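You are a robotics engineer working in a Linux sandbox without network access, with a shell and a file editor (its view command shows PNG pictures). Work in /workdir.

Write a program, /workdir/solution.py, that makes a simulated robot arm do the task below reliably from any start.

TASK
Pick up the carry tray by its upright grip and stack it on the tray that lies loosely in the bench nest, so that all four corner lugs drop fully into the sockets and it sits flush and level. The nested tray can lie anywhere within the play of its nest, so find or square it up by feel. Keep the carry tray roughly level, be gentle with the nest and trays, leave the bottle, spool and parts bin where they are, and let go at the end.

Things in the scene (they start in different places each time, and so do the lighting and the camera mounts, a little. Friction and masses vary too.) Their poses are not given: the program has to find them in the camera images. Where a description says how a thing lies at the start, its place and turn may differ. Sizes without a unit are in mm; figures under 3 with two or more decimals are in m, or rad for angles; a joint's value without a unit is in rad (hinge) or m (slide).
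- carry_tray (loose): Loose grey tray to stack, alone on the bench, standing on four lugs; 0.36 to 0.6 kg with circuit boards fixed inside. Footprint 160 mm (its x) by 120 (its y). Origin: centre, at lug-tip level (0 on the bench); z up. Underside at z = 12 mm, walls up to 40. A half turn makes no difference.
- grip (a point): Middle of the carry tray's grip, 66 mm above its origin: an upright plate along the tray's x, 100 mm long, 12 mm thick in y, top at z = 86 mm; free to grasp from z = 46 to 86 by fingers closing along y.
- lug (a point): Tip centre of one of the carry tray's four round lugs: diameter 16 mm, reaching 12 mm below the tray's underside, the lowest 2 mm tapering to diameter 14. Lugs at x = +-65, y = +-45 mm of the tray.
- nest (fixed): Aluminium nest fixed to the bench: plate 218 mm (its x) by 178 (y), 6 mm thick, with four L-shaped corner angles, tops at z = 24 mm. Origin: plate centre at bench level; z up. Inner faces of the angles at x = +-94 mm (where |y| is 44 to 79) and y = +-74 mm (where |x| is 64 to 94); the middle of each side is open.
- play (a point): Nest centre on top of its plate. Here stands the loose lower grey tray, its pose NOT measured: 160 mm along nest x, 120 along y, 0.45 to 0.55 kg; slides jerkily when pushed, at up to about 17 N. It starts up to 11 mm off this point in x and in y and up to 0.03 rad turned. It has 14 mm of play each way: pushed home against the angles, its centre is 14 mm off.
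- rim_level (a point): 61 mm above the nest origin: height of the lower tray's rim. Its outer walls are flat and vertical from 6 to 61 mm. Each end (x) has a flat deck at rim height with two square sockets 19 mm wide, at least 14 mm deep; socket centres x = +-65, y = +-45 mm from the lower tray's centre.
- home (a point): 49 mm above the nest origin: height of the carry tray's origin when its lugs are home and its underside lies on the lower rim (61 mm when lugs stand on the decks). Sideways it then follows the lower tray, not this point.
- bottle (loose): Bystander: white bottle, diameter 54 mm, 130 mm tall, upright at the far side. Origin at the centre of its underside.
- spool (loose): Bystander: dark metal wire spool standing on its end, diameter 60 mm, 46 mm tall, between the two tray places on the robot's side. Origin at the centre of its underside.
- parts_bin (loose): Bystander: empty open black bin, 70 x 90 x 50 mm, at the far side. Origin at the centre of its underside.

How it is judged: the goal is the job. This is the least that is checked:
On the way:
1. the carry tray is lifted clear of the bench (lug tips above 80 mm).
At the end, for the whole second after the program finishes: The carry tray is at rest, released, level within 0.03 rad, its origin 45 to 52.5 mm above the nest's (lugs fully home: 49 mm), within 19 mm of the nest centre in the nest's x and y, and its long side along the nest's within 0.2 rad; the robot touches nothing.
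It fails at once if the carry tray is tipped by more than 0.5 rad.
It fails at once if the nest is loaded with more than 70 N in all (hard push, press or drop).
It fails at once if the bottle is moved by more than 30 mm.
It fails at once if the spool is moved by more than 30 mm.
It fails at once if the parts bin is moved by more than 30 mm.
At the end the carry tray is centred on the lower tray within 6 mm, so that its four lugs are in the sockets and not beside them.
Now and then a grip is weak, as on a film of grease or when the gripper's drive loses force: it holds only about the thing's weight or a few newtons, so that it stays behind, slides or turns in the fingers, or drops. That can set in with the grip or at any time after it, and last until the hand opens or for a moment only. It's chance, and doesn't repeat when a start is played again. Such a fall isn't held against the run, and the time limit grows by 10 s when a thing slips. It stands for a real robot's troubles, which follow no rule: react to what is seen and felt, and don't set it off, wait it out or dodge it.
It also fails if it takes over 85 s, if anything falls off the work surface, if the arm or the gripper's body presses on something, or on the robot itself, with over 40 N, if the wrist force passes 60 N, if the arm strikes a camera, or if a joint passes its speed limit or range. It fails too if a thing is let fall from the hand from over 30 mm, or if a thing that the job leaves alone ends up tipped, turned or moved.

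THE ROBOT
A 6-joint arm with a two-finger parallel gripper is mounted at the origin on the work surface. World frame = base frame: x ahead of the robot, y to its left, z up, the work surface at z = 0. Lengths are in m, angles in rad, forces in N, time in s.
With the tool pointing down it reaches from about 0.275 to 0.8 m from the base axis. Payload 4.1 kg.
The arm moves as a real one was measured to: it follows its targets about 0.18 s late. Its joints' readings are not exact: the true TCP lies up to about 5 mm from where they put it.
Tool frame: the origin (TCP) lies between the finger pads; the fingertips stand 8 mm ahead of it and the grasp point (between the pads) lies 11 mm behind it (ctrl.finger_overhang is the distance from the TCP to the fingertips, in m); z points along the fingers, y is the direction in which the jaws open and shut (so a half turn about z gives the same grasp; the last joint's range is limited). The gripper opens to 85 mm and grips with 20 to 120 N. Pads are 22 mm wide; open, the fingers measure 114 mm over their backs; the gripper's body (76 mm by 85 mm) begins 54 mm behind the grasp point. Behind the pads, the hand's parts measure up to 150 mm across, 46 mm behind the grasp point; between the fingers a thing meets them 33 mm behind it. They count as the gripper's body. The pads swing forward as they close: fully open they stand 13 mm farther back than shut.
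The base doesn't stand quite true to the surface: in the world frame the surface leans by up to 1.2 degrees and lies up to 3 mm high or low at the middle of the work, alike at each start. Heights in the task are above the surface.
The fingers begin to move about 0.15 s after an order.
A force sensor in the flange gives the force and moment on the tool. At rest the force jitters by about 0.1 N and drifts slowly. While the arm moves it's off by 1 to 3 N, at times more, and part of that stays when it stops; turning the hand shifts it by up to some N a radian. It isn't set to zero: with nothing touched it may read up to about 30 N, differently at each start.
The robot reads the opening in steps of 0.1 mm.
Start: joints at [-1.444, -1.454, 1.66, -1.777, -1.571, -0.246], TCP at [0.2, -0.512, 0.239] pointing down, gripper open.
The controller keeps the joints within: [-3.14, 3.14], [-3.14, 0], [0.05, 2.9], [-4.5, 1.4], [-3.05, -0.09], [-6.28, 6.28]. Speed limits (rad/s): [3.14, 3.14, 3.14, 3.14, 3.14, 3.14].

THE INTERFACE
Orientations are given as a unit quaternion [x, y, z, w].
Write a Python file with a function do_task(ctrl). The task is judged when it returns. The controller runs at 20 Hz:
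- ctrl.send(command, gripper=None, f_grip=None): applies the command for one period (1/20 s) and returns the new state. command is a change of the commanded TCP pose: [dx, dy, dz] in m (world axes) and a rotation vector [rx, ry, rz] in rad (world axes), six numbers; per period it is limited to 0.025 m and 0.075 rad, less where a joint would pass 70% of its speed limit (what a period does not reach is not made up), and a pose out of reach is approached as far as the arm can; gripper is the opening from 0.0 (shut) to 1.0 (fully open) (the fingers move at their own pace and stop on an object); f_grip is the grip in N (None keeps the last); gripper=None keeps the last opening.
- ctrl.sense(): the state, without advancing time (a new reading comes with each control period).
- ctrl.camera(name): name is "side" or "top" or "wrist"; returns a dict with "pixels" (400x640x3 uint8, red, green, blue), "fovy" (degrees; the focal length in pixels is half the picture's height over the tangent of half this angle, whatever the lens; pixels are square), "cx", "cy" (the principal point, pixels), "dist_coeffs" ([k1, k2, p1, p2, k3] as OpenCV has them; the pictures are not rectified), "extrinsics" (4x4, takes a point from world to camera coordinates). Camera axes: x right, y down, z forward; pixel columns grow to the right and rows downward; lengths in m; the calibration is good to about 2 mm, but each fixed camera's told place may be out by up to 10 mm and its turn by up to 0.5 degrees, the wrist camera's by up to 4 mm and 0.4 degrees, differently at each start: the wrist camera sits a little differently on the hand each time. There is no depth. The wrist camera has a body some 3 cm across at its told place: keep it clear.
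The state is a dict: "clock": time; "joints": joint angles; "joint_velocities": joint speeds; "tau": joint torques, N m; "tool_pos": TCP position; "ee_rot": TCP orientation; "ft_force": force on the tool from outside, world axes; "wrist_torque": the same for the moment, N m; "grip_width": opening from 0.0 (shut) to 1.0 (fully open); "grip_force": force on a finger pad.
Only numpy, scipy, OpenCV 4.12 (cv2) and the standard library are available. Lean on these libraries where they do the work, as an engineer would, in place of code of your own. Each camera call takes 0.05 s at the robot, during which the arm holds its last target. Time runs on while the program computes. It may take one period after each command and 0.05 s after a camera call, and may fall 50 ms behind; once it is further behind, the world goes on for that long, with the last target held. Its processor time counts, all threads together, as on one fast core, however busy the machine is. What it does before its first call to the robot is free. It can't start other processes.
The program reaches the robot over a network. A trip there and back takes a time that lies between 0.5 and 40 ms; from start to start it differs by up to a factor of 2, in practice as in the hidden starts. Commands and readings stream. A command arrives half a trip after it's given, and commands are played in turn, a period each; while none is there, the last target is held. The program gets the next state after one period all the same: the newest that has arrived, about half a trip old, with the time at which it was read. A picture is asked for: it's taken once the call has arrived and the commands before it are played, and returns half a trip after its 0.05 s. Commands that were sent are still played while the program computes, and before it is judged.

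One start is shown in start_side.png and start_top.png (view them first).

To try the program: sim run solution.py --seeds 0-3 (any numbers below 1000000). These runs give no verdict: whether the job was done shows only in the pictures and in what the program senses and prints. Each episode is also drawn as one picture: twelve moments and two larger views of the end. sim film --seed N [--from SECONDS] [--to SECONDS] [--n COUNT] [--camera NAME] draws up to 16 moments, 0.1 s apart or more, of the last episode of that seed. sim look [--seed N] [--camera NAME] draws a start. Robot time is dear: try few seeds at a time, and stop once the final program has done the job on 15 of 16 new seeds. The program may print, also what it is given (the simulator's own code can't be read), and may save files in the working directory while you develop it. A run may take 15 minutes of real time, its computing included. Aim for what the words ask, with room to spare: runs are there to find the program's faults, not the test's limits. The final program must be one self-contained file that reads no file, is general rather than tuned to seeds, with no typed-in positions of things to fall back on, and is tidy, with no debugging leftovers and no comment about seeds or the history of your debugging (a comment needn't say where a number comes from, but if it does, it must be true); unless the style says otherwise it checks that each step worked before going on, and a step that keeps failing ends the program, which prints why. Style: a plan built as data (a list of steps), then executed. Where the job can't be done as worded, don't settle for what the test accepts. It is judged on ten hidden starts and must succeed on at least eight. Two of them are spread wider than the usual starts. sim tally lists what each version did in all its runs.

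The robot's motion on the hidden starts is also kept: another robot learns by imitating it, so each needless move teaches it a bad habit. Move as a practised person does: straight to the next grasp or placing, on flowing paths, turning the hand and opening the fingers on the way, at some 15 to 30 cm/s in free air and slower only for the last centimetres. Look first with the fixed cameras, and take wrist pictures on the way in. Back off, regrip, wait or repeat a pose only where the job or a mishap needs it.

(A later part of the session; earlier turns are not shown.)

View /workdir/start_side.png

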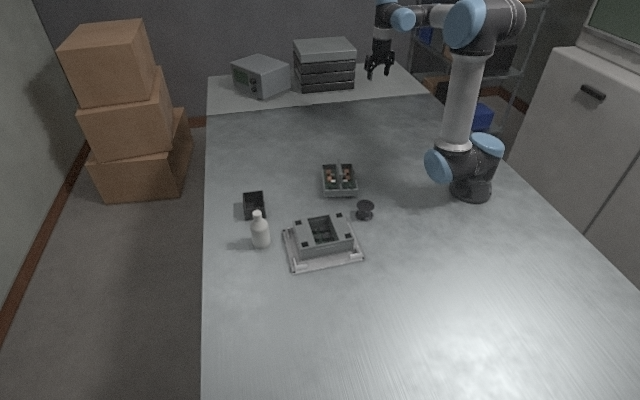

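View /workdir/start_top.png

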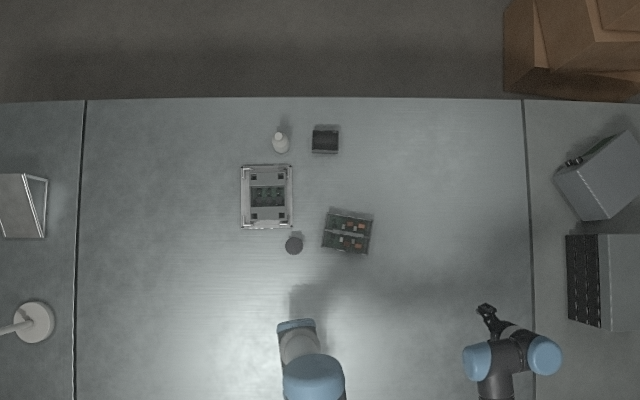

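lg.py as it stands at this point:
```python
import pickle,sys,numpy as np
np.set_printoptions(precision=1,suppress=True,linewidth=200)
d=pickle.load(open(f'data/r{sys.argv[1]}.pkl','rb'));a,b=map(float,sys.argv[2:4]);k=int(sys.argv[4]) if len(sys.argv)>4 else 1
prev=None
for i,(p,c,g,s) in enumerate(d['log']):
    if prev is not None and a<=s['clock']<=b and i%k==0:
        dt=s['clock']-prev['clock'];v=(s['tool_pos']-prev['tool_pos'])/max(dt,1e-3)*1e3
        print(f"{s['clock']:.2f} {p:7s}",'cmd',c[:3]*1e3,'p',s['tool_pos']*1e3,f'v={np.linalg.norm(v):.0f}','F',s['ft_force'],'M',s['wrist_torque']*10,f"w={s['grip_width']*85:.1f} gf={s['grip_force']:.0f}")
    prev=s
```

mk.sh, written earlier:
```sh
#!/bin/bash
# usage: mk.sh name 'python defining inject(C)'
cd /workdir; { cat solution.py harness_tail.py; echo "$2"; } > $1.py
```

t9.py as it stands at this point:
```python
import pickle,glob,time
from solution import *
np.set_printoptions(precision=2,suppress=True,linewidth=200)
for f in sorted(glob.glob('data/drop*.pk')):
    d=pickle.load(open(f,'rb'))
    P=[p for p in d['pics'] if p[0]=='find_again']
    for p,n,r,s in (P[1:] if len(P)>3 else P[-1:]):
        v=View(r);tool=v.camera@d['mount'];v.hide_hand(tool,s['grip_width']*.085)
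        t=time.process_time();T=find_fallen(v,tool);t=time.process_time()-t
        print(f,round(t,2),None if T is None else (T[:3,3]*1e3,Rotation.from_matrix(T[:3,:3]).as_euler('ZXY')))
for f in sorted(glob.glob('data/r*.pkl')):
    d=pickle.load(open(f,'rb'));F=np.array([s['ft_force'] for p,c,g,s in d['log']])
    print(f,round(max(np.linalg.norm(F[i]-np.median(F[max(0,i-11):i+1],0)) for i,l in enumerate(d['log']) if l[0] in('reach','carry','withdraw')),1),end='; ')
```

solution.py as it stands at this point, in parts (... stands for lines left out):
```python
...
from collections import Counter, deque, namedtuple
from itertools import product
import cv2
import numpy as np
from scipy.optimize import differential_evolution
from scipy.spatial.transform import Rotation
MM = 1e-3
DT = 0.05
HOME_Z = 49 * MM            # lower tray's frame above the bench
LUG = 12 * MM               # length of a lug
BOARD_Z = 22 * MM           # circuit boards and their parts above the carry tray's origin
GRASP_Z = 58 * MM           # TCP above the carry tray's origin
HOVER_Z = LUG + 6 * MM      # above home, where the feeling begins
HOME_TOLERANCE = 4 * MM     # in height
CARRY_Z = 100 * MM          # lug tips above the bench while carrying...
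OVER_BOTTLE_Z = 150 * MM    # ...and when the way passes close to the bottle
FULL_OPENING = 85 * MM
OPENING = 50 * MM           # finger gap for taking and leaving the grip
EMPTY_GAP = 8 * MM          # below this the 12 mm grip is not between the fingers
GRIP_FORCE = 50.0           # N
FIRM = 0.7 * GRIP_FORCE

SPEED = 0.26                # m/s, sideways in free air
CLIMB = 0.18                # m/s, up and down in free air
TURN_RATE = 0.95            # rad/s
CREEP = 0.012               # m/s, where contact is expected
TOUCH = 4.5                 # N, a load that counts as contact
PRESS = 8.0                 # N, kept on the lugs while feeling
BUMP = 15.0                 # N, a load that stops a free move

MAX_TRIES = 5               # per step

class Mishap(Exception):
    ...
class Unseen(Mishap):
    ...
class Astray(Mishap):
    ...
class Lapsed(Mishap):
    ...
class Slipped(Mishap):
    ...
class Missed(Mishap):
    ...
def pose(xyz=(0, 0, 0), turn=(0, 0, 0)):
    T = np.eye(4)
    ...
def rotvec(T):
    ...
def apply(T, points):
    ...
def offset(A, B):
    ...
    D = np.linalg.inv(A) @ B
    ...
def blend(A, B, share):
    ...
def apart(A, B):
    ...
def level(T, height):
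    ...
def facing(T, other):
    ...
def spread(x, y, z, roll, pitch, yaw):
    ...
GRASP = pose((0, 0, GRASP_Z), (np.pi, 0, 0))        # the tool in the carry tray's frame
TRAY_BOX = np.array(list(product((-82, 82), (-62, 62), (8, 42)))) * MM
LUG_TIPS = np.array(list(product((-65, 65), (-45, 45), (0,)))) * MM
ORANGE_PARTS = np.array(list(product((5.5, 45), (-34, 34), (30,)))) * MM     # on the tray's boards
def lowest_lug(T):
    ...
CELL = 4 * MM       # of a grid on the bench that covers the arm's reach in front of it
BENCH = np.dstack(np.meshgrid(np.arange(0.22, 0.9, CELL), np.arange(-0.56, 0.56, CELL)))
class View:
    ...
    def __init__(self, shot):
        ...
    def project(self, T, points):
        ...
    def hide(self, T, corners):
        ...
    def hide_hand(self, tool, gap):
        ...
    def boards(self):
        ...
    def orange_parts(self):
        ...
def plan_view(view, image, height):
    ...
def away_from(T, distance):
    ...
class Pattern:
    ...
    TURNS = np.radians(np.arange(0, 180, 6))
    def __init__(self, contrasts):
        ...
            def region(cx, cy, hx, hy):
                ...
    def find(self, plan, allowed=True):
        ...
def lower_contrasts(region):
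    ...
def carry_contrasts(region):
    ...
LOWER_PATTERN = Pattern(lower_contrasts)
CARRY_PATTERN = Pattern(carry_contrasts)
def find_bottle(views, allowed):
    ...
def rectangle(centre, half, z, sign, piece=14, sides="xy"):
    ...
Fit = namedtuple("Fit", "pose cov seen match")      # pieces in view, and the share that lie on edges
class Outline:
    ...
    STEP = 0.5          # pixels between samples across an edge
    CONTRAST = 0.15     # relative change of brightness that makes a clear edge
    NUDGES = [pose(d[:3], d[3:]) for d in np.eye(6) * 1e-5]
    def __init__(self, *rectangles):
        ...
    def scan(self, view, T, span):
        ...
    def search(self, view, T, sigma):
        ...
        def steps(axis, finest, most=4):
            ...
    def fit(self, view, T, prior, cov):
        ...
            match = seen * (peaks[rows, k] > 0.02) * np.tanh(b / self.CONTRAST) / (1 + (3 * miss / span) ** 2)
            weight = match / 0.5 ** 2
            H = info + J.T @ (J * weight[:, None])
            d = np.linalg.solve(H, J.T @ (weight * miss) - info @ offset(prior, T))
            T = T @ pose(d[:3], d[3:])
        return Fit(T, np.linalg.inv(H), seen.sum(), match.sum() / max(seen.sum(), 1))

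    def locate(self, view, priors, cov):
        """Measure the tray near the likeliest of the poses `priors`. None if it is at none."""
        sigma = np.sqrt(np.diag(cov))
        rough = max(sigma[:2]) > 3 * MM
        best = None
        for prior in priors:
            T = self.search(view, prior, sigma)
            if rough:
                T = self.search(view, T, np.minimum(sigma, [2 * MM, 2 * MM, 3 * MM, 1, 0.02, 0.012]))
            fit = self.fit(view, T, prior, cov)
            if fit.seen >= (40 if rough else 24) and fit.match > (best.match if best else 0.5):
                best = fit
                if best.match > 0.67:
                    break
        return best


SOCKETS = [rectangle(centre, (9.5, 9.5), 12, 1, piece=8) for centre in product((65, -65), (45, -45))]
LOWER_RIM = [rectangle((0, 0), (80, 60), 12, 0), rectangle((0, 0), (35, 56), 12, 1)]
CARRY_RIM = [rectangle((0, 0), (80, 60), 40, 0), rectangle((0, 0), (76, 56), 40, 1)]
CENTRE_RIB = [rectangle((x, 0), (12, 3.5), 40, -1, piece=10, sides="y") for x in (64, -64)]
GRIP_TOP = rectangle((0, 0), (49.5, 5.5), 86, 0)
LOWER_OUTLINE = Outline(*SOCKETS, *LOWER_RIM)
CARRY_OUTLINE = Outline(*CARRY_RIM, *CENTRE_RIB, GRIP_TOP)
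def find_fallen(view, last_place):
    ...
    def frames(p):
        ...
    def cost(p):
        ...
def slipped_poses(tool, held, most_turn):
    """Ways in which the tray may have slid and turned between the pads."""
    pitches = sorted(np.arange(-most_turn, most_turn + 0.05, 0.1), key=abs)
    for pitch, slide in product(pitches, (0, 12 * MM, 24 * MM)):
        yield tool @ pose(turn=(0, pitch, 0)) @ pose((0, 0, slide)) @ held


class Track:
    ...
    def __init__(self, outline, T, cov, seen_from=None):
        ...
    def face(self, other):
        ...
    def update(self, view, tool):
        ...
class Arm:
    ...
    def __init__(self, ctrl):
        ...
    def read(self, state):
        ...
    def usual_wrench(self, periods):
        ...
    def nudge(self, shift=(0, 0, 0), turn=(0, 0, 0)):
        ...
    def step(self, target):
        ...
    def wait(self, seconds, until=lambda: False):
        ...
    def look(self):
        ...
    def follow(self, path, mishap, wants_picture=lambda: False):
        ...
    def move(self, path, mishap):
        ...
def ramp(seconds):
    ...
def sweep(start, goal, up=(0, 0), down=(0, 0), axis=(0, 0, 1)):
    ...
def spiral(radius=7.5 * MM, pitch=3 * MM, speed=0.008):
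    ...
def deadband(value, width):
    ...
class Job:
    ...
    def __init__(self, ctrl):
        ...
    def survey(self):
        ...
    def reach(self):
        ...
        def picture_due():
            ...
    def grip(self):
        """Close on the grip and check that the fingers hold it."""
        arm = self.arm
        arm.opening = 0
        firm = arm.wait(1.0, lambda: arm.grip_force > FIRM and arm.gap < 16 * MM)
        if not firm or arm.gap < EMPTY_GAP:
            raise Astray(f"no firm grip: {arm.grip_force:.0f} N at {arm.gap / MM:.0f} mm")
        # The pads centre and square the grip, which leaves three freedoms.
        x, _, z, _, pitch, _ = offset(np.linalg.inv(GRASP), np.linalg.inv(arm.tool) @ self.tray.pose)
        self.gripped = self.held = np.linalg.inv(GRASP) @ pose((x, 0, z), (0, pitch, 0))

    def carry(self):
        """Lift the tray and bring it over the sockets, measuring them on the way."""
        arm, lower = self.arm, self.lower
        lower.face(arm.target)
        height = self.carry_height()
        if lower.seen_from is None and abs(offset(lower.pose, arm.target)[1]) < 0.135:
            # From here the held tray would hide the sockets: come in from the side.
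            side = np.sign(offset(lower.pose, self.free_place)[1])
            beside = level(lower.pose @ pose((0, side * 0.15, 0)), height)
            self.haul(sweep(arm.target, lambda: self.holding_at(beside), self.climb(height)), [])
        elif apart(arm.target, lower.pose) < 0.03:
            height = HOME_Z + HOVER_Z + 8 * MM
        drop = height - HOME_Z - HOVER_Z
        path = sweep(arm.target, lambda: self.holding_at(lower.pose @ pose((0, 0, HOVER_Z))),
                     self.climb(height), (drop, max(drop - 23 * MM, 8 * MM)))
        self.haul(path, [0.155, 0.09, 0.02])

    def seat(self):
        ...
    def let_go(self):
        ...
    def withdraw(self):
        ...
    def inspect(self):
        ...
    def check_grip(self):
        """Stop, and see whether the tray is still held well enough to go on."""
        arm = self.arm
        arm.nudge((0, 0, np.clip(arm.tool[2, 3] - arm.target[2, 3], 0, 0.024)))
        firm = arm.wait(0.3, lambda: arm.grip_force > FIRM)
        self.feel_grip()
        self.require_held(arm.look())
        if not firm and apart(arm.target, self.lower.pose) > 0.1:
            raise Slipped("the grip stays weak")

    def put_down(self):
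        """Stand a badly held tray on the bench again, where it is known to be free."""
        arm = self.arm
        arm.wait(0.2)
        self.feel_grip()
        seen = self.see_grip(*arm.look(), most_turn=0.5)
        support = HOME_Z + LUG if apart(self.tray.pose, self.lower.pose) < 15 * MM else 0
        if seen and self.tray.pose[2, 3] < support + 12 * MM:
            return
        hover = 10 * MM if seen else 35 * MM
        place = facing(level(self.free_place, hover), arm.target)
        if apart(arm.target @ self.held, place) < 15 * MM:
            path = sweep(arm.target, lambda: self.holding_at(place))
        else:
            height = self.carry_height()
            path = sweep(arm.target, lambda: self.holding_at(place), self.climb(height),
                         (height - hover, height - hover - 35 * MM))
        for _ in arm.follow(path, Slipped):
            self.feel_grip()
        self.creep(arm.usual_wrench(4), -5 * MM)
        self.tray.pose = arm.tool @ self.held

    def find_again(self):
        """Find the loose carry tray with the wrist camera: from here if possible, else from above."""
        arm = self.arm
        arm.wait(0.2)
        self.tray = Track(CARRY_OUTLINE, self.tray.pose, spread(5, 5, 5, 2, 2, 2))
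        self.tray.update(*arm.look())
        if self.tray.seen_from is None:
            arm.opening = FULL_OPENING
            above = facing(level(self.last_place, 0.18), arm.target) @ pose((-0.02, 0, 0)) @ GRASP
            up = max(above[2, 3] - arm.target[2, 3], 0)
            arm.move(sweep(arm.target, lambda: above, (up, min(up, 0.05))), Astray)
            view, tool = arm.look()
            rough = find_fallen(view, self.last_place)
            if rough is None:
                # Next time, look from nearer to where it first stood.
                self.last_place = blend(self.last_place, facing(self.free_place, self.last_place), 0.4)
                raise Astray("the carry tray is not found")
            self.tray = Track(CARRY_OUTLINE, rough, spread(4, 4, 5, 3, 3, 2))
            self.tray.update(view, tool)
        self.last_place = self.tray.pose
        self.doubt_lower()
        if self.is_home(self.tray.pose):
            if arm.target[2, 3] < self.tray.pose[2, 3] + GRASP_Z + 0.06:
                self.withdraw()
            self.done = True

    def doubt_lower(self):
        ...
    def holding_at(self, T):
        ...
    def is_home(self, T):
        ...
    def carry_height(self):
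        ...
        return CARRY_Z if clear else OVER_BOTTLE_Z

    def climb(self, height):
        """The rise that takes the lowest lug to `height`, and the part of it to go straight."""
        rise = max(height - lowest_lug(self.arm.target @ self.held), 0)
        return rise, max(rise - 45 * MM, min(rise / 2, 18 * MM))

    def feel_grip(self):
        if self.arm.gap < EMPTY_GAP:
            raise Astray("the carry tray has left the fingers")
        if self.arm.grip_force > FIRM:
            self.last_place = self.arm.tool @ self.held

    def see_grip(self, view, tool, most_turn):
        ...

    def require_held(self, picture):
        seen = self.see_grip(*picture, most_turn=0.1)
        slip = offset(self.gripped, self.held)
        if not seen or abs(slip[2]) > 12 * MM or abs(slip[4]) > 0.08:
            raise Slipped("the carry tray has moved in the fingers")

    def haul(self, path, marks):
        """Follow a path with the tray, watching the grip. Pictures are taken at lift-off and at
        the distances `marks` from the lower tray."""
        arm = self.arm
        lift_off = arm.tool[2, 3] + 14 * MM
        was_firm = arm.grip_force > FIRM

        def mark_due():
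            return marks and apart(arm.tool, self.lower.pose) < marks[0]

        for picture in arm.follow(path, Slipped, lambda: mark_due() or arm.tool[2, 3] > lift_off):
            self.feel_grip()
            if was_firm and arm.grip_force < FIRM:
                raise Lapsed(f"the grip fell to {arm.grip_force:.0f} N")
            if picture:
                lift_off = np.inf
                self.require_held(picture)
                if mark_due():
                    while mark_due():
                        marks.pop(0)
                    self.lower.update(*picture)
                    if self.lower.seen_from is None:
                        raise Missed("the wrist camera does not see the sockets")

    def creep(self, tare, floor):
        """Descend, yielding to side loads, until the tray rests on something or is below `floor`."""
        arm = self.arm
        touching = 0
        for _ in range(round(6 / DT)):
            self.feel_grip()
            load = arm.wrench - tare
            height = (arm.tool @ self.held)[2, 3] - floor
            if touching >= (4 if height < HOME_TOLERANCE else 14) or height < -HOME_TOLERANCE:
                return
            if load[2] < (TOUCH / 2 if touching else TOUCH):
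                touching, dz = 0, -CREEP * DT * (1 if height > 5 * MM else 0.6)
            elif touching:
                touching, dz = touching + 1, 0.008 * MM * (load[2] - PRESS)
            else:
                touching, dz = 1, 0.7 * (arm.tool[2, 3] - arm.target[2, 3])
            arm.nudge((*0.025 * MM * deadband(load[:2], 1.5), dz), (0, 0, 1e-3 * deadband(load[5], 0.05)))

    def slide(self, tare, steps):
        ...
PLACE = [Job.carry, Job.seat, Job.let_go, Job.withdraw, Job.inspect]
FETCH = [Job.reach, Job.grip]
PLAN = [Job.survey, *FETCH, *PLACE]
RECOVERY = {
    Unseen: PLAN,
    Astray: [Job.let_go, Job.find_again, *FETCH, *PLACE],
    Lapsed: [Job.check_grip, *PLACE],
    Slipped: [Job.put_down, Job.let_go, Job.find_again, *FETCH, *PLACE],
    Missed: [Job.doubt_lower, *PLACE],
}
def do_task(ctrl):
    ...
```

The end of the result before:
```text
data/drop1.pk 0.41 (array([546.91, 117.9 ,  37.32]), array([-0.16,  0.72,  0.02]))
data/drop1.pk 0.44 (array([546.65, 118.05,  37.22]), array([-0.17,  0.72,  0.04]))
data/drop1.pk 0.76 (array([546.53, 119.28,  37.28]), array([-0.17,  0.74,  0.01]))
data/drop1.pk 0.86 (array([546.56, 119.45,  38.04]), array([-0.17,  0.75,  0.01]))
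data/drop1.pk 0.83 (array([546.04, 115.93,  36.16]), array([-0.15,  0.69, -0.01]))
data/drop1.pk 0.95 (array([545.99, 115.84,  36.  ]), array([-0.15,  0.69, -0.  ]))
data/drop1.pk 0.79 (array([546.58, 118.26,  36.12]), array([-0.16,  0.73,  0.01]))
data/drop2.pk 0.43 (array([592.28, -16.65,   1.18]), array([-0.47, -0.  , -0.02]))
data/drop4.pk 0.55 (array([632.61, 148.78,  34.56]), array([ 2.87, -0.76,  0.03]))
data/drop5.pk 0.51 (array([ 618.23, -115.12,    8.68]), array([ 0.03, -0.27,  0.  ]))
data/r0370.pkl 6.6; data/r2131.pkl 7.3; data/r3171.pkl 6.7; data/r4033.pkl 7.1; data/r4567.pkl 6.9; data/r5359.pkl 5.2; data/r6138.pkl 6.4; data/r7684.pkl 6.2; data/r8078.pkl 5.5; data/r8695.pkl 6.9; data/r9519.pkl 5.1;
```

```bash
cd /workdir; python3 - <<'E'
s=open('solution.py').read()
def rep(a,b):
    global s
    assert s.count(a)==1,(a,s.count(a));s=s.replace(a,b)
rep("def locate(self, view, priors, cov):","def locate(self, view, priors, cov, least_match=0.5):")
rep("(best.match if best else 0.5)","(best.match if best else least_match)")
rep('''        self.tray = Track(CARRY_OUTLINE, self.tray.pose, spread(5, 5, 5, 2, 2, 2))
        self.tray.update(*arm.look())
        if self.tray.seen_from is None:
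''','''        view, tool = arm.look()
        fit = CARRY_OUTLINE.locate(view, [self.tray.pose], spread(5, 5, 5, 2, 2, 2), least_match=0.62)
        if fit:
            self.tray = Track(CARRY_OUTLINE, fit.pose, fit.cov, tool)
        else:
            if arm.target[2, 2] > -np.cos(0.15):
                self.withdraw()     # a leaning hand must leave along its own axis
''')
open('solution.py','w').write(s)
E
I=$(cat inj.py)
./mk.sh fa "$I
def inject(C): loosen(C,lambda J:dist(J)<.17,4,15)"
./mk.sh fb "$I
def inject(C): loosen(C,lambda J:dist(J)<.135,4,15)"
./mk.sh fc "$I
def inject(C): loosen(C,lambda J:True,100,12.6,True)"
./mk.sh fd "$I
def inject(C): bias(C,(9,8,0,0))"
sim run fa.py --seeds 6; sim run fb.py --seeds 1; sim run fc.py --seeds 10; sim run fd.py --seeds 11
```

```text
seed 6: ran (22.38 s, 0.72 s of it while the program computed)
  peaks (forces smoothed over 0.04 s; joint_speed as a share of its limit): {'wrist_N': 8.41, 'joint_speed': 0.28}
  printed:
    carry: the grip fell to 35 N
    check_grip: the carry tray has moved in the fingers
    put_down: the carry tray has left the fingers
    inject at 8.1583
    carry: the grip fell to 0 N
    check_grip: the carry tray has left the fingers
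    The carry tray is stacked.
    data/r4567.pkl reach@0.5 grip@3.2 carry@3.6 check_grip@4.0 put_down@4.2 let_go@4.4 find_again@4.7 reach@5.0 grip@6.0 carry@6.4 check_grip@8.4 let_go@8.8 find_again@9.1 reach@11.4 grip@13.2 carry@13.7 seat@17.1 let_go@19.3 withdraw@19.6
    seat: lateral before contact 0.9, max lateral 3.3, max z 12.8, first contact 0.0 mm above the end bottle [0.79 0.1 ] 0.1
    2.36 reach tray  [ 578.13 -210.81    7.56   -0.19   -0.29  -50.7 ] 86 0.62 d=104
    2.62 reach tray  [ 577.43 -211.08    7.88   -0.45   -0.48  -50.7 ] 88 0.67 d=40
    4.13 check_grip tray  [ 577.27 -210.65    7.69   -0.37   -0.48  -50.51] 57 0.72 d=0
    4.95 find_again tray  [ 573.87 -213.59    7.86    0.4    -0.5   -50.49] 71 0.65 d=5
    6.91 carry held  [ 0.22 -0.12 -0.02  0.03  0.38  0.1 ] 51 0.76 d=1
    8.32 carry held  [  2.92   0.25 -12.24   0.27  -1.29   0.14] 55 0.76 d=3
    8.32 carry lower [562.77 199.37  51.8   -0.5   -0.25  -7.  ] 70 0.68 d=140
    9.34 find_again tray  [556.52  72.05  87.66  -0.45  -3.03  -6.26] 69 0.12 d=59
    10.90 find_again tray  [552.8  121.79  33.83  36.5   -0.14  -7.01] 96 0.68 d=62
    11.47 reach tray  [552.83 121.8   33.87  36.53  -0.18  -7.  ] 96 0.69 d=63
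    12.68 reach tray  [553.15 119.17  34.61  36.7    0.04  -7.18] 100 0.68 d=78
    14.20 carry held  [0.43 0.08 0.22 0.3  0.   0.11] 51 0.71 d=35
    15.96 carry held  [ 0.46  0.06 -0.01  0.15 -0.04  0.13] 51 0.73 d=0
    15.96 carry lower [562.84 200.2   51.59  -0.52  -0.23  -7.19] 85 0.65 d=151
    16.62 carry held  [ 0.46  0.07  0.02  0.12 -0.04  0.12] 51 0.77 d=1
    16.62 carry lower [561.94 199.98  51.53  -0.48  -0.26  -7.23] 40 0.78 d=68
    16.94 carry held  [ 0.43  0.08  0.    0.09 -0.02  0.09] 51 0.82 d=1
    16.94 carry lower [561.94 199.98  51.53  -0.48  -0.26  -7.23] 0 0.00 d=9
    19.25 seat held  [0.25 0.26 0.02 0.21 0.17 0.12] 51 0.82 d=1
    20.72 inspect tray  [560.97 201.15  50.59  -0.    -0.08  -7.19] 81 0.73 d=0
seed 6 drawn, picture: /workdir/pics/film_32_6.png
1 run
seed 1: ran (19.32 s, 0.79 s of it while the program computed)
  peaks (forces smoothed over 0.04 s; joint_speed as a share of its limit): {'wrist_N': 6.95, 'joint_speed': 0.4}
  printed:
    inject at 6.5167
    carry: the grip fell to 0 N
    check_grip: the carry tray has left the fingers
    The carry tray is stacked.
    data/r6138.pkl reach@0.5 grip@4.4 carry@4.8 check_grip@6.8 let_go@7.2 find_again@7.5 reach@9.9 grip@11.0 carry@11.5 seat@14.3 let_go@16.2 withdraw@16.5
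    seat: lateral before contact 0.8, max lateral 1.8, max z 9.4, first contact 0.5 mm above the end bottle [0.8  0.06] 0.1
    3.56 reach tray  [ 587.45  146.93   -1.31    0.58    0.25 -147.83] 100 0.66 d=90
    3.83 reach tray  [ 586.46  145.85   -0.28    0.78   -0.02 -147.7 ] 100 0.70 d=30
    5.35 carry held  [ 0.45  3.9   0.55  0.24 -0.01  0.14] 51 0.71 d=5
    6.47 carry held  [ 0.53  4.01  0.59  0.3  -0.11  0.12] 51 0.76 d=4
    6.47 carry lower [ 621.36 -179.98   52.94    0.29    0.15 -162.78] 71 0.68 d=143
    7.76 find_again tray  [ 600.03  -42.66  100.12    0.19   -0.15 -161.39] 27 0.00 d=124
    9.32 find_again tray  [ 616.5  -167.92   58.91   10.     -0.07 -162.51] 100 0.74 d=69
    10.36 reach tray  [ 616.52 -167.8    59.38    9.96   -0.07 -162.47] 97 0.70 d=51
    10.62 reach tray  [ 616.69 -167.92   59.84   10.18   -0.15 -162.47] 93 0.69 d=25
    12.05 carry held  [-0.11  3.83 -4.76  0.24 -0.13  0.22] 51 0.72 d=14
    13.12 carry held  [-0.35  3.88 -4.59  0.25  0.44  0.13] 51 0.69 d=4
    13.12 carry lower [ 624.22 -193.57   53.64    0.33    0.12 -162.34] 90 0.58 d=167
    13.83 carry held  [-0.15  3.98 -4.61  0.3   0.11  0.13] 51 0.75 d=4
    13.83 carry lower [ 625.5  -193.42   53.86    0.37    0.13 -162.33] 36 0.55 d=66
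    14.16 carry held  [-0.08  3.97 -4.69  0.27 -0.1   0.19] 51 0.74 d=4
    14.16 carry lower [ 625.5  -193.42   53.86    0.37    0.13 -162.33] 0 0.00 d=11
    16.18 seat held  [ 0.18  4.16 -4.5   0.06 -0.21  0.1 ] 51 0.78 d=4
    17.65 inspect tray  [ 625.42 -193.46   54.14    1.17   -0.15 -162.34] 81 0.74 d=4
seed 1 drawn, picture: /workdir/pics/film_33_1.png
1 run
seed 10: ran (19.66 s, 0.9 s of it while the program computed)
  peaks (forces smoothed over 0.04 s; joint_speed as a share of its limit): {'wrist_N': 16.58, 'joint_speed': 0.17}
  printed:
    inject at 3.225
    carry: the carry tray has moved in the fingers
    The carry tray is stacked.
    data/r8078.pkl reach@0.5 grip@2.8 carry@3.3 put_down@3.8 let_go@7.6 find_again@7.9 reach@9.9 grip@11.3 carry@11.8 seat@14.4 let_go@16.6 withdraw@16.9
    seat: lateral before contact 0.7, max lateral 2.4, max z 11.1, first contact 0.1 mm above the end bottle [0.81 0.11] 0.1
    2.01 reach tray  [ 502.33 -281.66    3.51   -0.15   -0.6   -41.97] 100 0.67 d=105
    2.27 reach tray  [ 501.56 -281.94    3.93   -0.41   -0.65  -41.91] 90 0.67 d=40
    3.78 carry held  [ -0.3    4.36 -24.61   0.24  -0.18   0.19] 57 0.69 d=4
    4.05 put_down held  [  0.55  -4.15 -22.54   0.19   0.03   0.21] 57 0.40 d=5
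    8.10 find_again tray  [ 508.63 -275.84   10.65    0.37   -1.52  -42.02] 72 0.48 d=22
    9.47 find_again tray  [ 509.53 -272.11    2.83   -0.6    -0.69  -41.67] 100 0.74 d=28
    9.93 reach tray  [ 509.6  -272.14    2.87   -0.61   -0.75  -41.66] 100 0.74 d=28
    10.70 reach tray  [ 509.12 -272.69    3.56   -0.38   -0.79  -41.61] 100 0.70 d=3
    12.27 carry held  [0.58 3.96 0.02 0.11 0.01 0.17] 51 0.70 d=4
    13.78 carry held  [ 0.56  4.   -0.05  0.09  0.08  0.21] 51 0.73 d=4
    13.78 carry lower [650.91 141.93  47.22  -0.1   -0.37 -14.12] 60 0.75 d=136
    14.04 carry held  [0.35 4.   0.07 0.09 0.3  0.2 ] 51 0.71 d=4
    14.04 carry lower [650.38 141.34  47.31  -0.07  -0.32 -13.98] 43 0.76 d=69
    14.35 carry held  [ 0.49  3.99 -0.07  0.09  0.12  0.2 ] 51 0.76 d=4
    14.35 carry lower [650.38 141.34  47.31  -0.07  -0.32 -13.98] 0 0.00 d=12
    16.52 seat held  [ 0.37  3.78 -0.16  0.12  0.16  0.15] 51 0.77 d=4
    17.98 inspect tray  [649.78 141.94  46.77   0.02  -0.16 -14.01] 80 0.68 d=4
seed 10 drawn, picture: /workdir/pics/film_34_10.png
1 run
seed 11: ran (23.41 s, 0.39 s of it while the program computed)
  peaks (forces smoothed over 0.04 s; joint_speed as a share of its limit): {'wrist_N': 5.9, 'joint_speed': 0.28}
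  printed:
    seat: the lugs do not find the sockets
    The carry tray is stacked.
    data/r3475.pkl reach@0.5 grip@3.5 carry@3.9 seat@6.7 carry@15.4 seat@18.3 let_go@20.3 withdraw@20.6
    seat: lateral before contact 0.7, max lateral 3.3, max z 11.5, first contact 12.0 mm above the end bottle [0.81 0.01] 0.1
    2.58 reach tray  [ 546.77 -223.75    0.8    -0.71   -0.52    9.42] 73 0.67 d=105
    2.90 reach tray  [ 546.1  -223.35    0.3    -0.83   -0.36    9.51] 100 0.65 d=38
    4.42 carry held  [-3.76  0.03  3.24  0.03  0.15  0.06] 45 0.92 d=4
    5.88 carry held  [-3.61 -0.07  2.99  0.05  0.01  0.11] 45 0.78 d=4
    5.88 carry lower [644.19 189.8   46.91  -1.11  -0.22 -18.68] 70 0.71 d=145
    6.25 carry held  [-3.53 -0.06  2.97  0.06 -0.05  0.13] 45 0.80 d=3
    6.25 carry lower [643.08 189.88  46.9   -1.08  -0.23 -18.73] 36 0.74 d=61
    6.57 carry held  [-3.63  0.02  3.09  0.1   0.03  0.08] 45 0.88 d=4
    6.57 carry lower [643.08 189.88  46.9   -1.08  -0.23 -18.73] 0 0.00 d=11
    7.98 seat held  [-3.3   0.13  2.97  0.15 -0.17  0.16] 45 0.81 d=3
    15.95 carry held  [-3.59 -0.01  3.07  0.08 -0.01  0.12] 45 0.85 d=4
    17.12 carry held  [-3.47 -0.04  2.97  0.1  -0.09  0.16] 45 0.81 d=4
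    17.12 carry lower [644.   189.83  46.84  -1.03  -0.02 -18.53] 67 0.80 d=143
    17.84 carry held  [-3.59 -0.04  3.    0.07 -0.01  0.14] 45 0.80 d=4
    17.84 carry lower [643.02 189.91  46.98  -1.02   0.01 -18.56] 37 0.70 d=64
    18.15 carry held  [-3.58 -0.01  3.02  0.08 -0.03  0.11] 45 0.85 d=4
    18.15 carry lower [643.02 189.91  46.98  -1.02   0.01 -18.56] 0 0.00 d=10
    20.27 seat held  [-3.28  0.15  2.96  0.09 -0.19  0.09] 45 0.80 d=3
    21.73 inspect tray  [642.76 190.16  46.96  -1.17  -0.01 -18.49] 81 0.66 d=5
seed 11 drawn, picture: /workdir/pics/film_35_11.png
1 run
```

```bash
cd /workdir; python3 lg.py 4567 3.45 5.0; cat > t10.py <<'E'
import pickle,glob
from solution import *
np.set_printoptions(precision=2,suppress=True,linewidth=200)
d=pickle.load(open('data/r3475.pkl','rb'));L=[]
for i,low,prior,cov,res in d['fits'][:3]:
    p,n,r,s=d['pics'][i];v=View(r);tool=v.camera@d['mount'];v.hide_hand(tool,s['grip_width']*.085)
    T=res[0];print(T[:3,3]*1e3,res[2:],prior[:3,3]*1e3)
    for cv in (spread(11,11,4,.7,.7,2),spread(4,4,4,.7,.7,1)):
        f=CARRY_OUTLINE.locate(v,[T],cv);print('   ',f.pose[:3,3]*1e3,f.seen,f.match)
    im=cv2.resize(np.uint8(np.clip((v.rgb[...,::-1]-10)*1.7,0,255)),None,fx=3,fy=3,interpolation=cv2.INTER_CUBIC)
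    Q=v.project(T,CARRY_OUTLINE.mid)
    for q in Q: cv2.circle(im,np.int32(q*3+1.5),1,(0,255,0),-1)
    c=np.clip(np.int32(Q.mean(0)*3),(450,350),(1470,850));L.append(im[c[1]-350:c[1]+350,c[0]-450:c[0]+450])
cv2.imwrite('m.png',np.hstack(L[:2]))
E
python3 t10.py
```

View /workdir/m.png

```text
3.47 grip    cmd [0. 0. 0.] p [ 577.5 -210.4   66. ] v=3 F [-5.1 11.2  1.1] M [ 3.6  2.  -4.2] w=23.1 gf=0
3.52 grip    cmd [0. 0. 0.] p [ 577.5 -210.4   66. ] v=1 F [-5.1 11.   1.4] M [ 3.5  1.9 -4.1] w=15.7 gf=0
3.57 grip    cmd [0. 0. 0.] p [ 577.6 -210.5   66.1] v=4 F [-5.9 12.1  1.3] M [ 6.   3.3 -4.1] w=11.3 gf=50
3.62 carry   cmd [0.  0.  0.2] p [ 577.6 -210.5   66.1] v=1 F [-5.9 11.3  3.9] M [ 4.5  3.2 -4.1] w=11.3 gf=50
3.67 carry   cmd [0.  0.  0.7] p [ 577.6 -210.5   66.1] v=0 F [-5.6 11.   3. ] M [ 4.1  2.3 -4.1] w=11.3 gf=50
3.72 carry   cmd [0.  0.  1.9] p [ 577.5 -210.5   66.1] v=1 F [-4.8 10.7 -0.1] M [ 3.1 -0.3 -4. ] w=11.3 gf=50
3.77 carry   cmd [0.  0.  3.4] p [ 577.4 -210.3   66.2] v=5 F [-5.2 11.1 -2.6] M [ 3.8  1.  -4.2] w=11.3 gf=49
3.82 carry   cmd [0.  0.  5.1] p [ 577.2 -210.3   67. ] v=15 F [-5.1 11.  -3.1] M [ 4.   1.2 -4.1] w=11.3 gf=48
3.87 carry   cmd [0.  0.  6.6] p [ 577.2 -210.2   68.7] v=35 F [-5.3 11.6 -3.8] M [ 4.5  0.8 -4.2] w=11.3 gf=45
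3.92 carry   cmd [0.  0.  7.7] p [ 577.2 -210.2   71.7] v=59 F [-5.2 12.1 -3.3] M [ 4.6  1.  -4.3] w=11.3 gf=40
3.97 carry   cmd [0.  0.  8.3] p [ 577.2 -210.2   76. ] v=86 F [-5.3 12.2 -2.5] M [ 4.3  1.2 -4.2] w=11.3 gf=35
4.02 check_grip cmd [0. 0. 0.] p [ 577.3 -210.3   81.6] v=111 F [-5.1 11.5 -2. ] M [ 4.8  1.  -4.3] w=11.3 gf=29
4.07 check_grip cmd [0. 0. 0.] p [ 577.5 -210.4   87.6] v=120 F [-5.6 11.3 -0.9] M [ 3.9  1.7 -4.2] w=10.9 gf=35
4.18 put_down cmd [0. 0. 0.] p [ 577.6 -210.4   95.9] v=71 F [-4.9 11.8 -1.4] M [ 4.4  0.9 -4.1] w=9.9 gf=39
4.23 put_down cmd [0. 0. 0.] p [ 577.5 -210.4   97.4] v=30 F [-4.7 11.7 -1.4] M [ 4.3  0.8 -4.2] w=9.1 gf=39
4.28 put_down cmd [0. 0. 0.] p [ 577.6 -210.3   98.3] v=18 F [ 4.7 21.1 14. ] M [ 21.1 -17.   -3.9] w=6.7 gf=10
4.33 put_down cmd [0. 0. 0.] p [ 577.7 -210.4   99.1] v=17 F [-5.2 11.2  1.6] M [ 3.3  1.8 -4.1] w=0.5 gf=0
4.38 let_go  cmd [0. 0. 0.] p [ 577.5 -210.4   99.4] v=6 F [-5.4 11.3  1. ] M [ 3.5  2.  -4.1] w=0.0 gf=0
4.43 let_go  cmd [0. 0. 0.] p [ 577.5 -210.4   99.5] v=3 F [-5.4 11.4  1. ] M [ 3.6  2.  -4.1] w=0.0 gf=0
4.48 let_go  cmd [0. 0. 0.] p [ 577.5 -210.4   99.6] v=2 F [-5.4 11.2  0.7] M [ 3.5  1.9 -4.1] w=0.0 gf=0
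4.53 let_go  cmd [0. 0. 0.] p [ 577.5 -210.4   99.7] v=1 F [-5.4 11.   0.8] M [ 3.6  1.9 -4.1] w=4.7 gf=0
4.58 let_go  cmd [0. 0. 0.] p [ 577.5 -210.4   99.7] v=1 F [-5.2 11.3  1.2] M [ 3.5  2.  -4.1] w=12.0 gf=0
4.63 let_go  cmd [0. 0. 0.] p [ 577.5 -210.4   99.7] v=0 F [-5.5 11.2  0.9] M [ 3.5  2.  -4.1] w=19.5 gf=0
4.68 let_go  cmd [0. 0. 0.] p [ 577.5 -210.4   99.8] v=0 F [-5.6 10.9  1. ] M [ 3.5  1.9 -4.1] w=26.9 gf=0
4.73 find_again cmd [0. 0. 0.] p [ 577.5 -210.4   99.8] v=0 F [-5.5 11.3  0.8] M [ 3.6  1.9 -4. ] w=34.4 gf=0
4.78 find_again cmd [0. 0. 0.] p [ 577.5 -210.4   99.8] v=0 F [-5.4 11.1  1.1] M [ 3.5  2.  -4.1] w=41.8 gf=0
4.83 find_again cmd [0. 0. 0.] p [ 577.5 -210.4   99.8] v=0 F [-5.4 11.2  0.8] M [ 3.5  1.9 -4. ] w=48.9 gf=0
4.88 find_again cmd [0. 0. 0.] p [ 577.5 -210.4   99.8] v=0 F [-5.5 11.3  0.9] M [ 3.5  2.  -4.1] w=49.9 gf=0
5.00 reach   cmd [-0.1 -0.1 -0. ] p [ 577.5 -210.4   99.8] v=0 F [-5.3 11.2  0.8] M [ 3.5  1.9 -4.1] w=50.1 gf=0
[ 546.77 -223.75    0.8 ] (np.int64(73), np.float64(0.6731803936835989)) [ 532. -232.    0.]
    [ 546.88 -223.8     0.91] 73 0.6741896345169361
    [ 546.88 -223.8     0.91] 73 0.6741306755753954
[ 546.1  -223.35    0.3 ] (np.int64(100), np.float64(0.654236438839731)) [ 546.77 -223.75    0.8 ]
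    [ 542.44 -224.      0.41] 100 0.6124736344112118
    [ 542.42 -224.01    0.42] 100 0.61326348022952
[ 542.03 -223.68   26.61] (np.int64(45), np.float64(0.9239697810293077)) [ 545.69 -223.15   23.14]
    [ 542.   -223.67   26.66] 45 0.915119330283145
    [ 542.   -223.67   26.66] 45 0.9150929790545534
```

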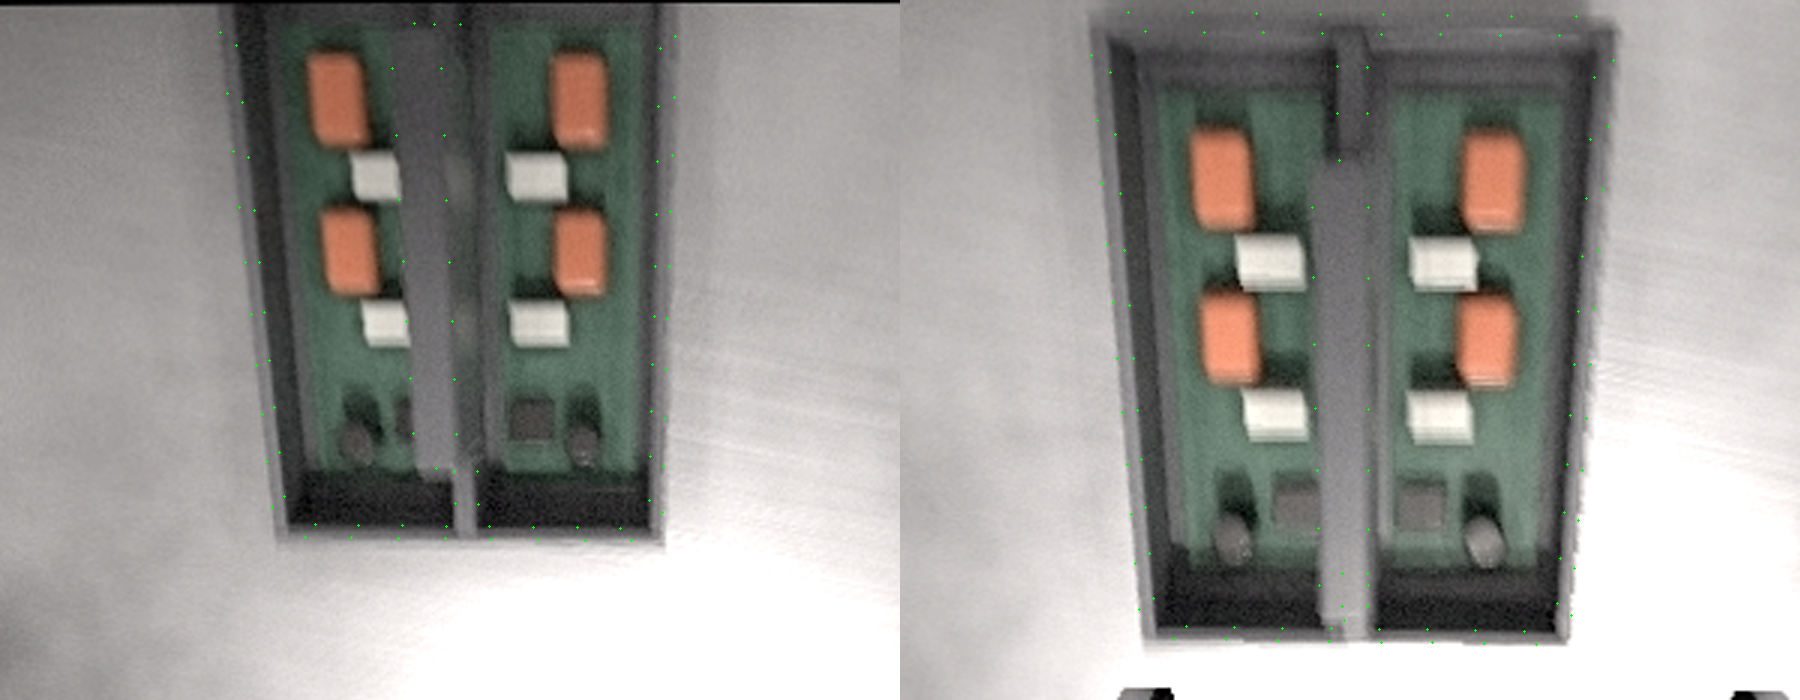

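```bash
cd /workdir; python3 - <<'E'
s=open('solution.py').read()
def rep(a,b):
    global s
    assert s.count(a)==1,(a,s.count(a));s=s.replace(a,b)
def cut(a,b,new):
    global s
    i=s.index(a);j=s.index(b,i);s=s[:i]+new+s[j:]
rep("(0, 12 * MM, 24 * MM)","np.arange(4) * 12 * MM")
rep("CREEP = 0.012 ","CREEP = 0.016 ")
rep("(1 if height > 5 * MM else 0.6)","(1 if height > 5.5 * MM else 0.5)")
cut("    def carry(self):","    def seat(",'''    def carry(self):
        """Lift the tray and bring it over the sockets, measuring them on the way."""
        arm, lower = self.arm, self.lower
        lower.face(arm.target)
        if lower.seen_from is None and abs(offset(lower.pose, arm.target)[1]) < 0.135:
            # From here the held tray would hide the sockets: come in from the side.
            side = np.sign(offset(lower.pose, self.free_place)[1])
            beside = level(lower.pose @ pose((0, side * 0.15, 0)), self.carry_height())
            self.haul(sweep(arm.target, lambda: self.holding_at(beside), self.climb(beside[2, 3])))
        self.haul(self.way_to(lambda: lower.pose @ pose((0, 0, HOVER_Z))), marks=(0.155, 0.09, 0.02))

''')
cut("    def put_down(self):","    def find_again",'''    def put_down(self):
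        """Set a badly held tray down: on the lower tray if it is over it, else where it first stood."""
        arm = self.arm
        arm.wait(0.2)
        self.feel_grip()
        seen = self.see_grip(*arm.look(), most_turn=0.5)
        if seen and self.tray.pose[2, 3] < self.free_place[2, 3] + 4 * MM:
            return
        over_nest = apart(arm.target, self.lower.pose) < 0.06
        place = facing(self.lower.pose if over_nest else self.free_place, arm.target)
        hover = (HOVER_Z if over_nest else 8 * MM) + (0 if seen else 25 * MM)
        for _ in arm.follow(self.way_to(lambda: place @ pose((0, 0, hover))), Slipped):
            self.feel_grip()
        self.creep(arm.usual_wrench(4), place[2, 3])
        self.tray.pose = arm.tool @ self.held

''')
rep('''    def feel_grip(self):''','''    def way_to(self, place):
        """The path that brings the held tray down to `place()`, over whatever lies between."""
        end = place()[2, 3]
        height = end + 8 * MM
        if apart(self.arm.target @ self.held, place()) > 0.03:
            height = max(height, self.carry_height())
        down = (height - end, max(height - end - 23 * MM, 8 * MM))
        return sweep(self.arm.target, lambda: self.holding_at(place()), self.climb(height), down)

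    def feel_grip(self):''')
rep("def haul(self, path, marks):","def haul(self, path, marks=()):")
rep('''        arm = self.arm
        lift_off =''','''        arm, marks = self.arm, list(marks)
        lift_off =''')
rep('''        # The pads centre''','''        if apart(self.tray.pose, self.free_place) < 0.04:
            self.free_place = self.tray.pose
        # The pads centre''')
open('solution.py','w').write(s)
E
cat > t11.py <<'E'
import pickle,glob
from solution import *
R=[]
for f in sorted(glob.glob('data/r*.pkl')):
    d=pickle.load(open(f,'rb'))
    for i,low,prior,cov,res in d['fits']:
        if not low: lastT=res[0];continue
        if len(res)==4 and res[2]>=24 and isinstance(res[2],np.integer): R.append((res[3],f,i,res[0],lastT,d))
R.sort(key=lambda r:r[0]);print([round(float(r[0]),2) for r in R]);L=[]
for m,f,i,T,H,d in R[:4]:
    p,n,r,s=d['pics'][i];v=View(r);tool=v.camera@d['mount'];v.hide_hand(tool,.011);v.hide(H,TRAY_BOX)
    sl,seen,J=LOWER_OUTLINE.scan(v,T,1);b=sl.max(1)
    im=cv2.resize(np.uint8(np.clip((v.rgb[...,::-1]-10)*1.5,0,255)),None,fx=2.5,fy=2.5,interpolation=cv2.INTER_CUBIC)
    Q=v.project(T,LOWER_OUTLINE.mid)
    for q,k,bb in zip(Q,seen,b):
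        if k: cv2.circle(im,np.int32(q*2.5+1.2),2,(0,255,0) if bb>.15 else (0,255,255) if bb>.06 else (0,0,255),-1)
    c=np.clip(np.int32(Q[seen].mean(0)*2.5),(400,350),(1200,650));L.append(im[c[1]-350:c[1]+350,c[0]-400:c[0]+400])
cv2.imwrite('m.png',np.vstack([np.hstack(L[:2]),np.hstack(L[2:])]))
E
python3 t11.py
```

View /workdir/m.png

```text
[0.54, 0.55, 0.55, 0.58, 0.61, 0.64, 0.65, 0.67, 0.68, 0.68, 0.68, 0.69, 0.7, 0.7, 0.71, 0.71, 0.72, 0.74, 0.74, 0.74, 0.75, 0.75, 0.75, 0.76, 0.78, 0.8]
```

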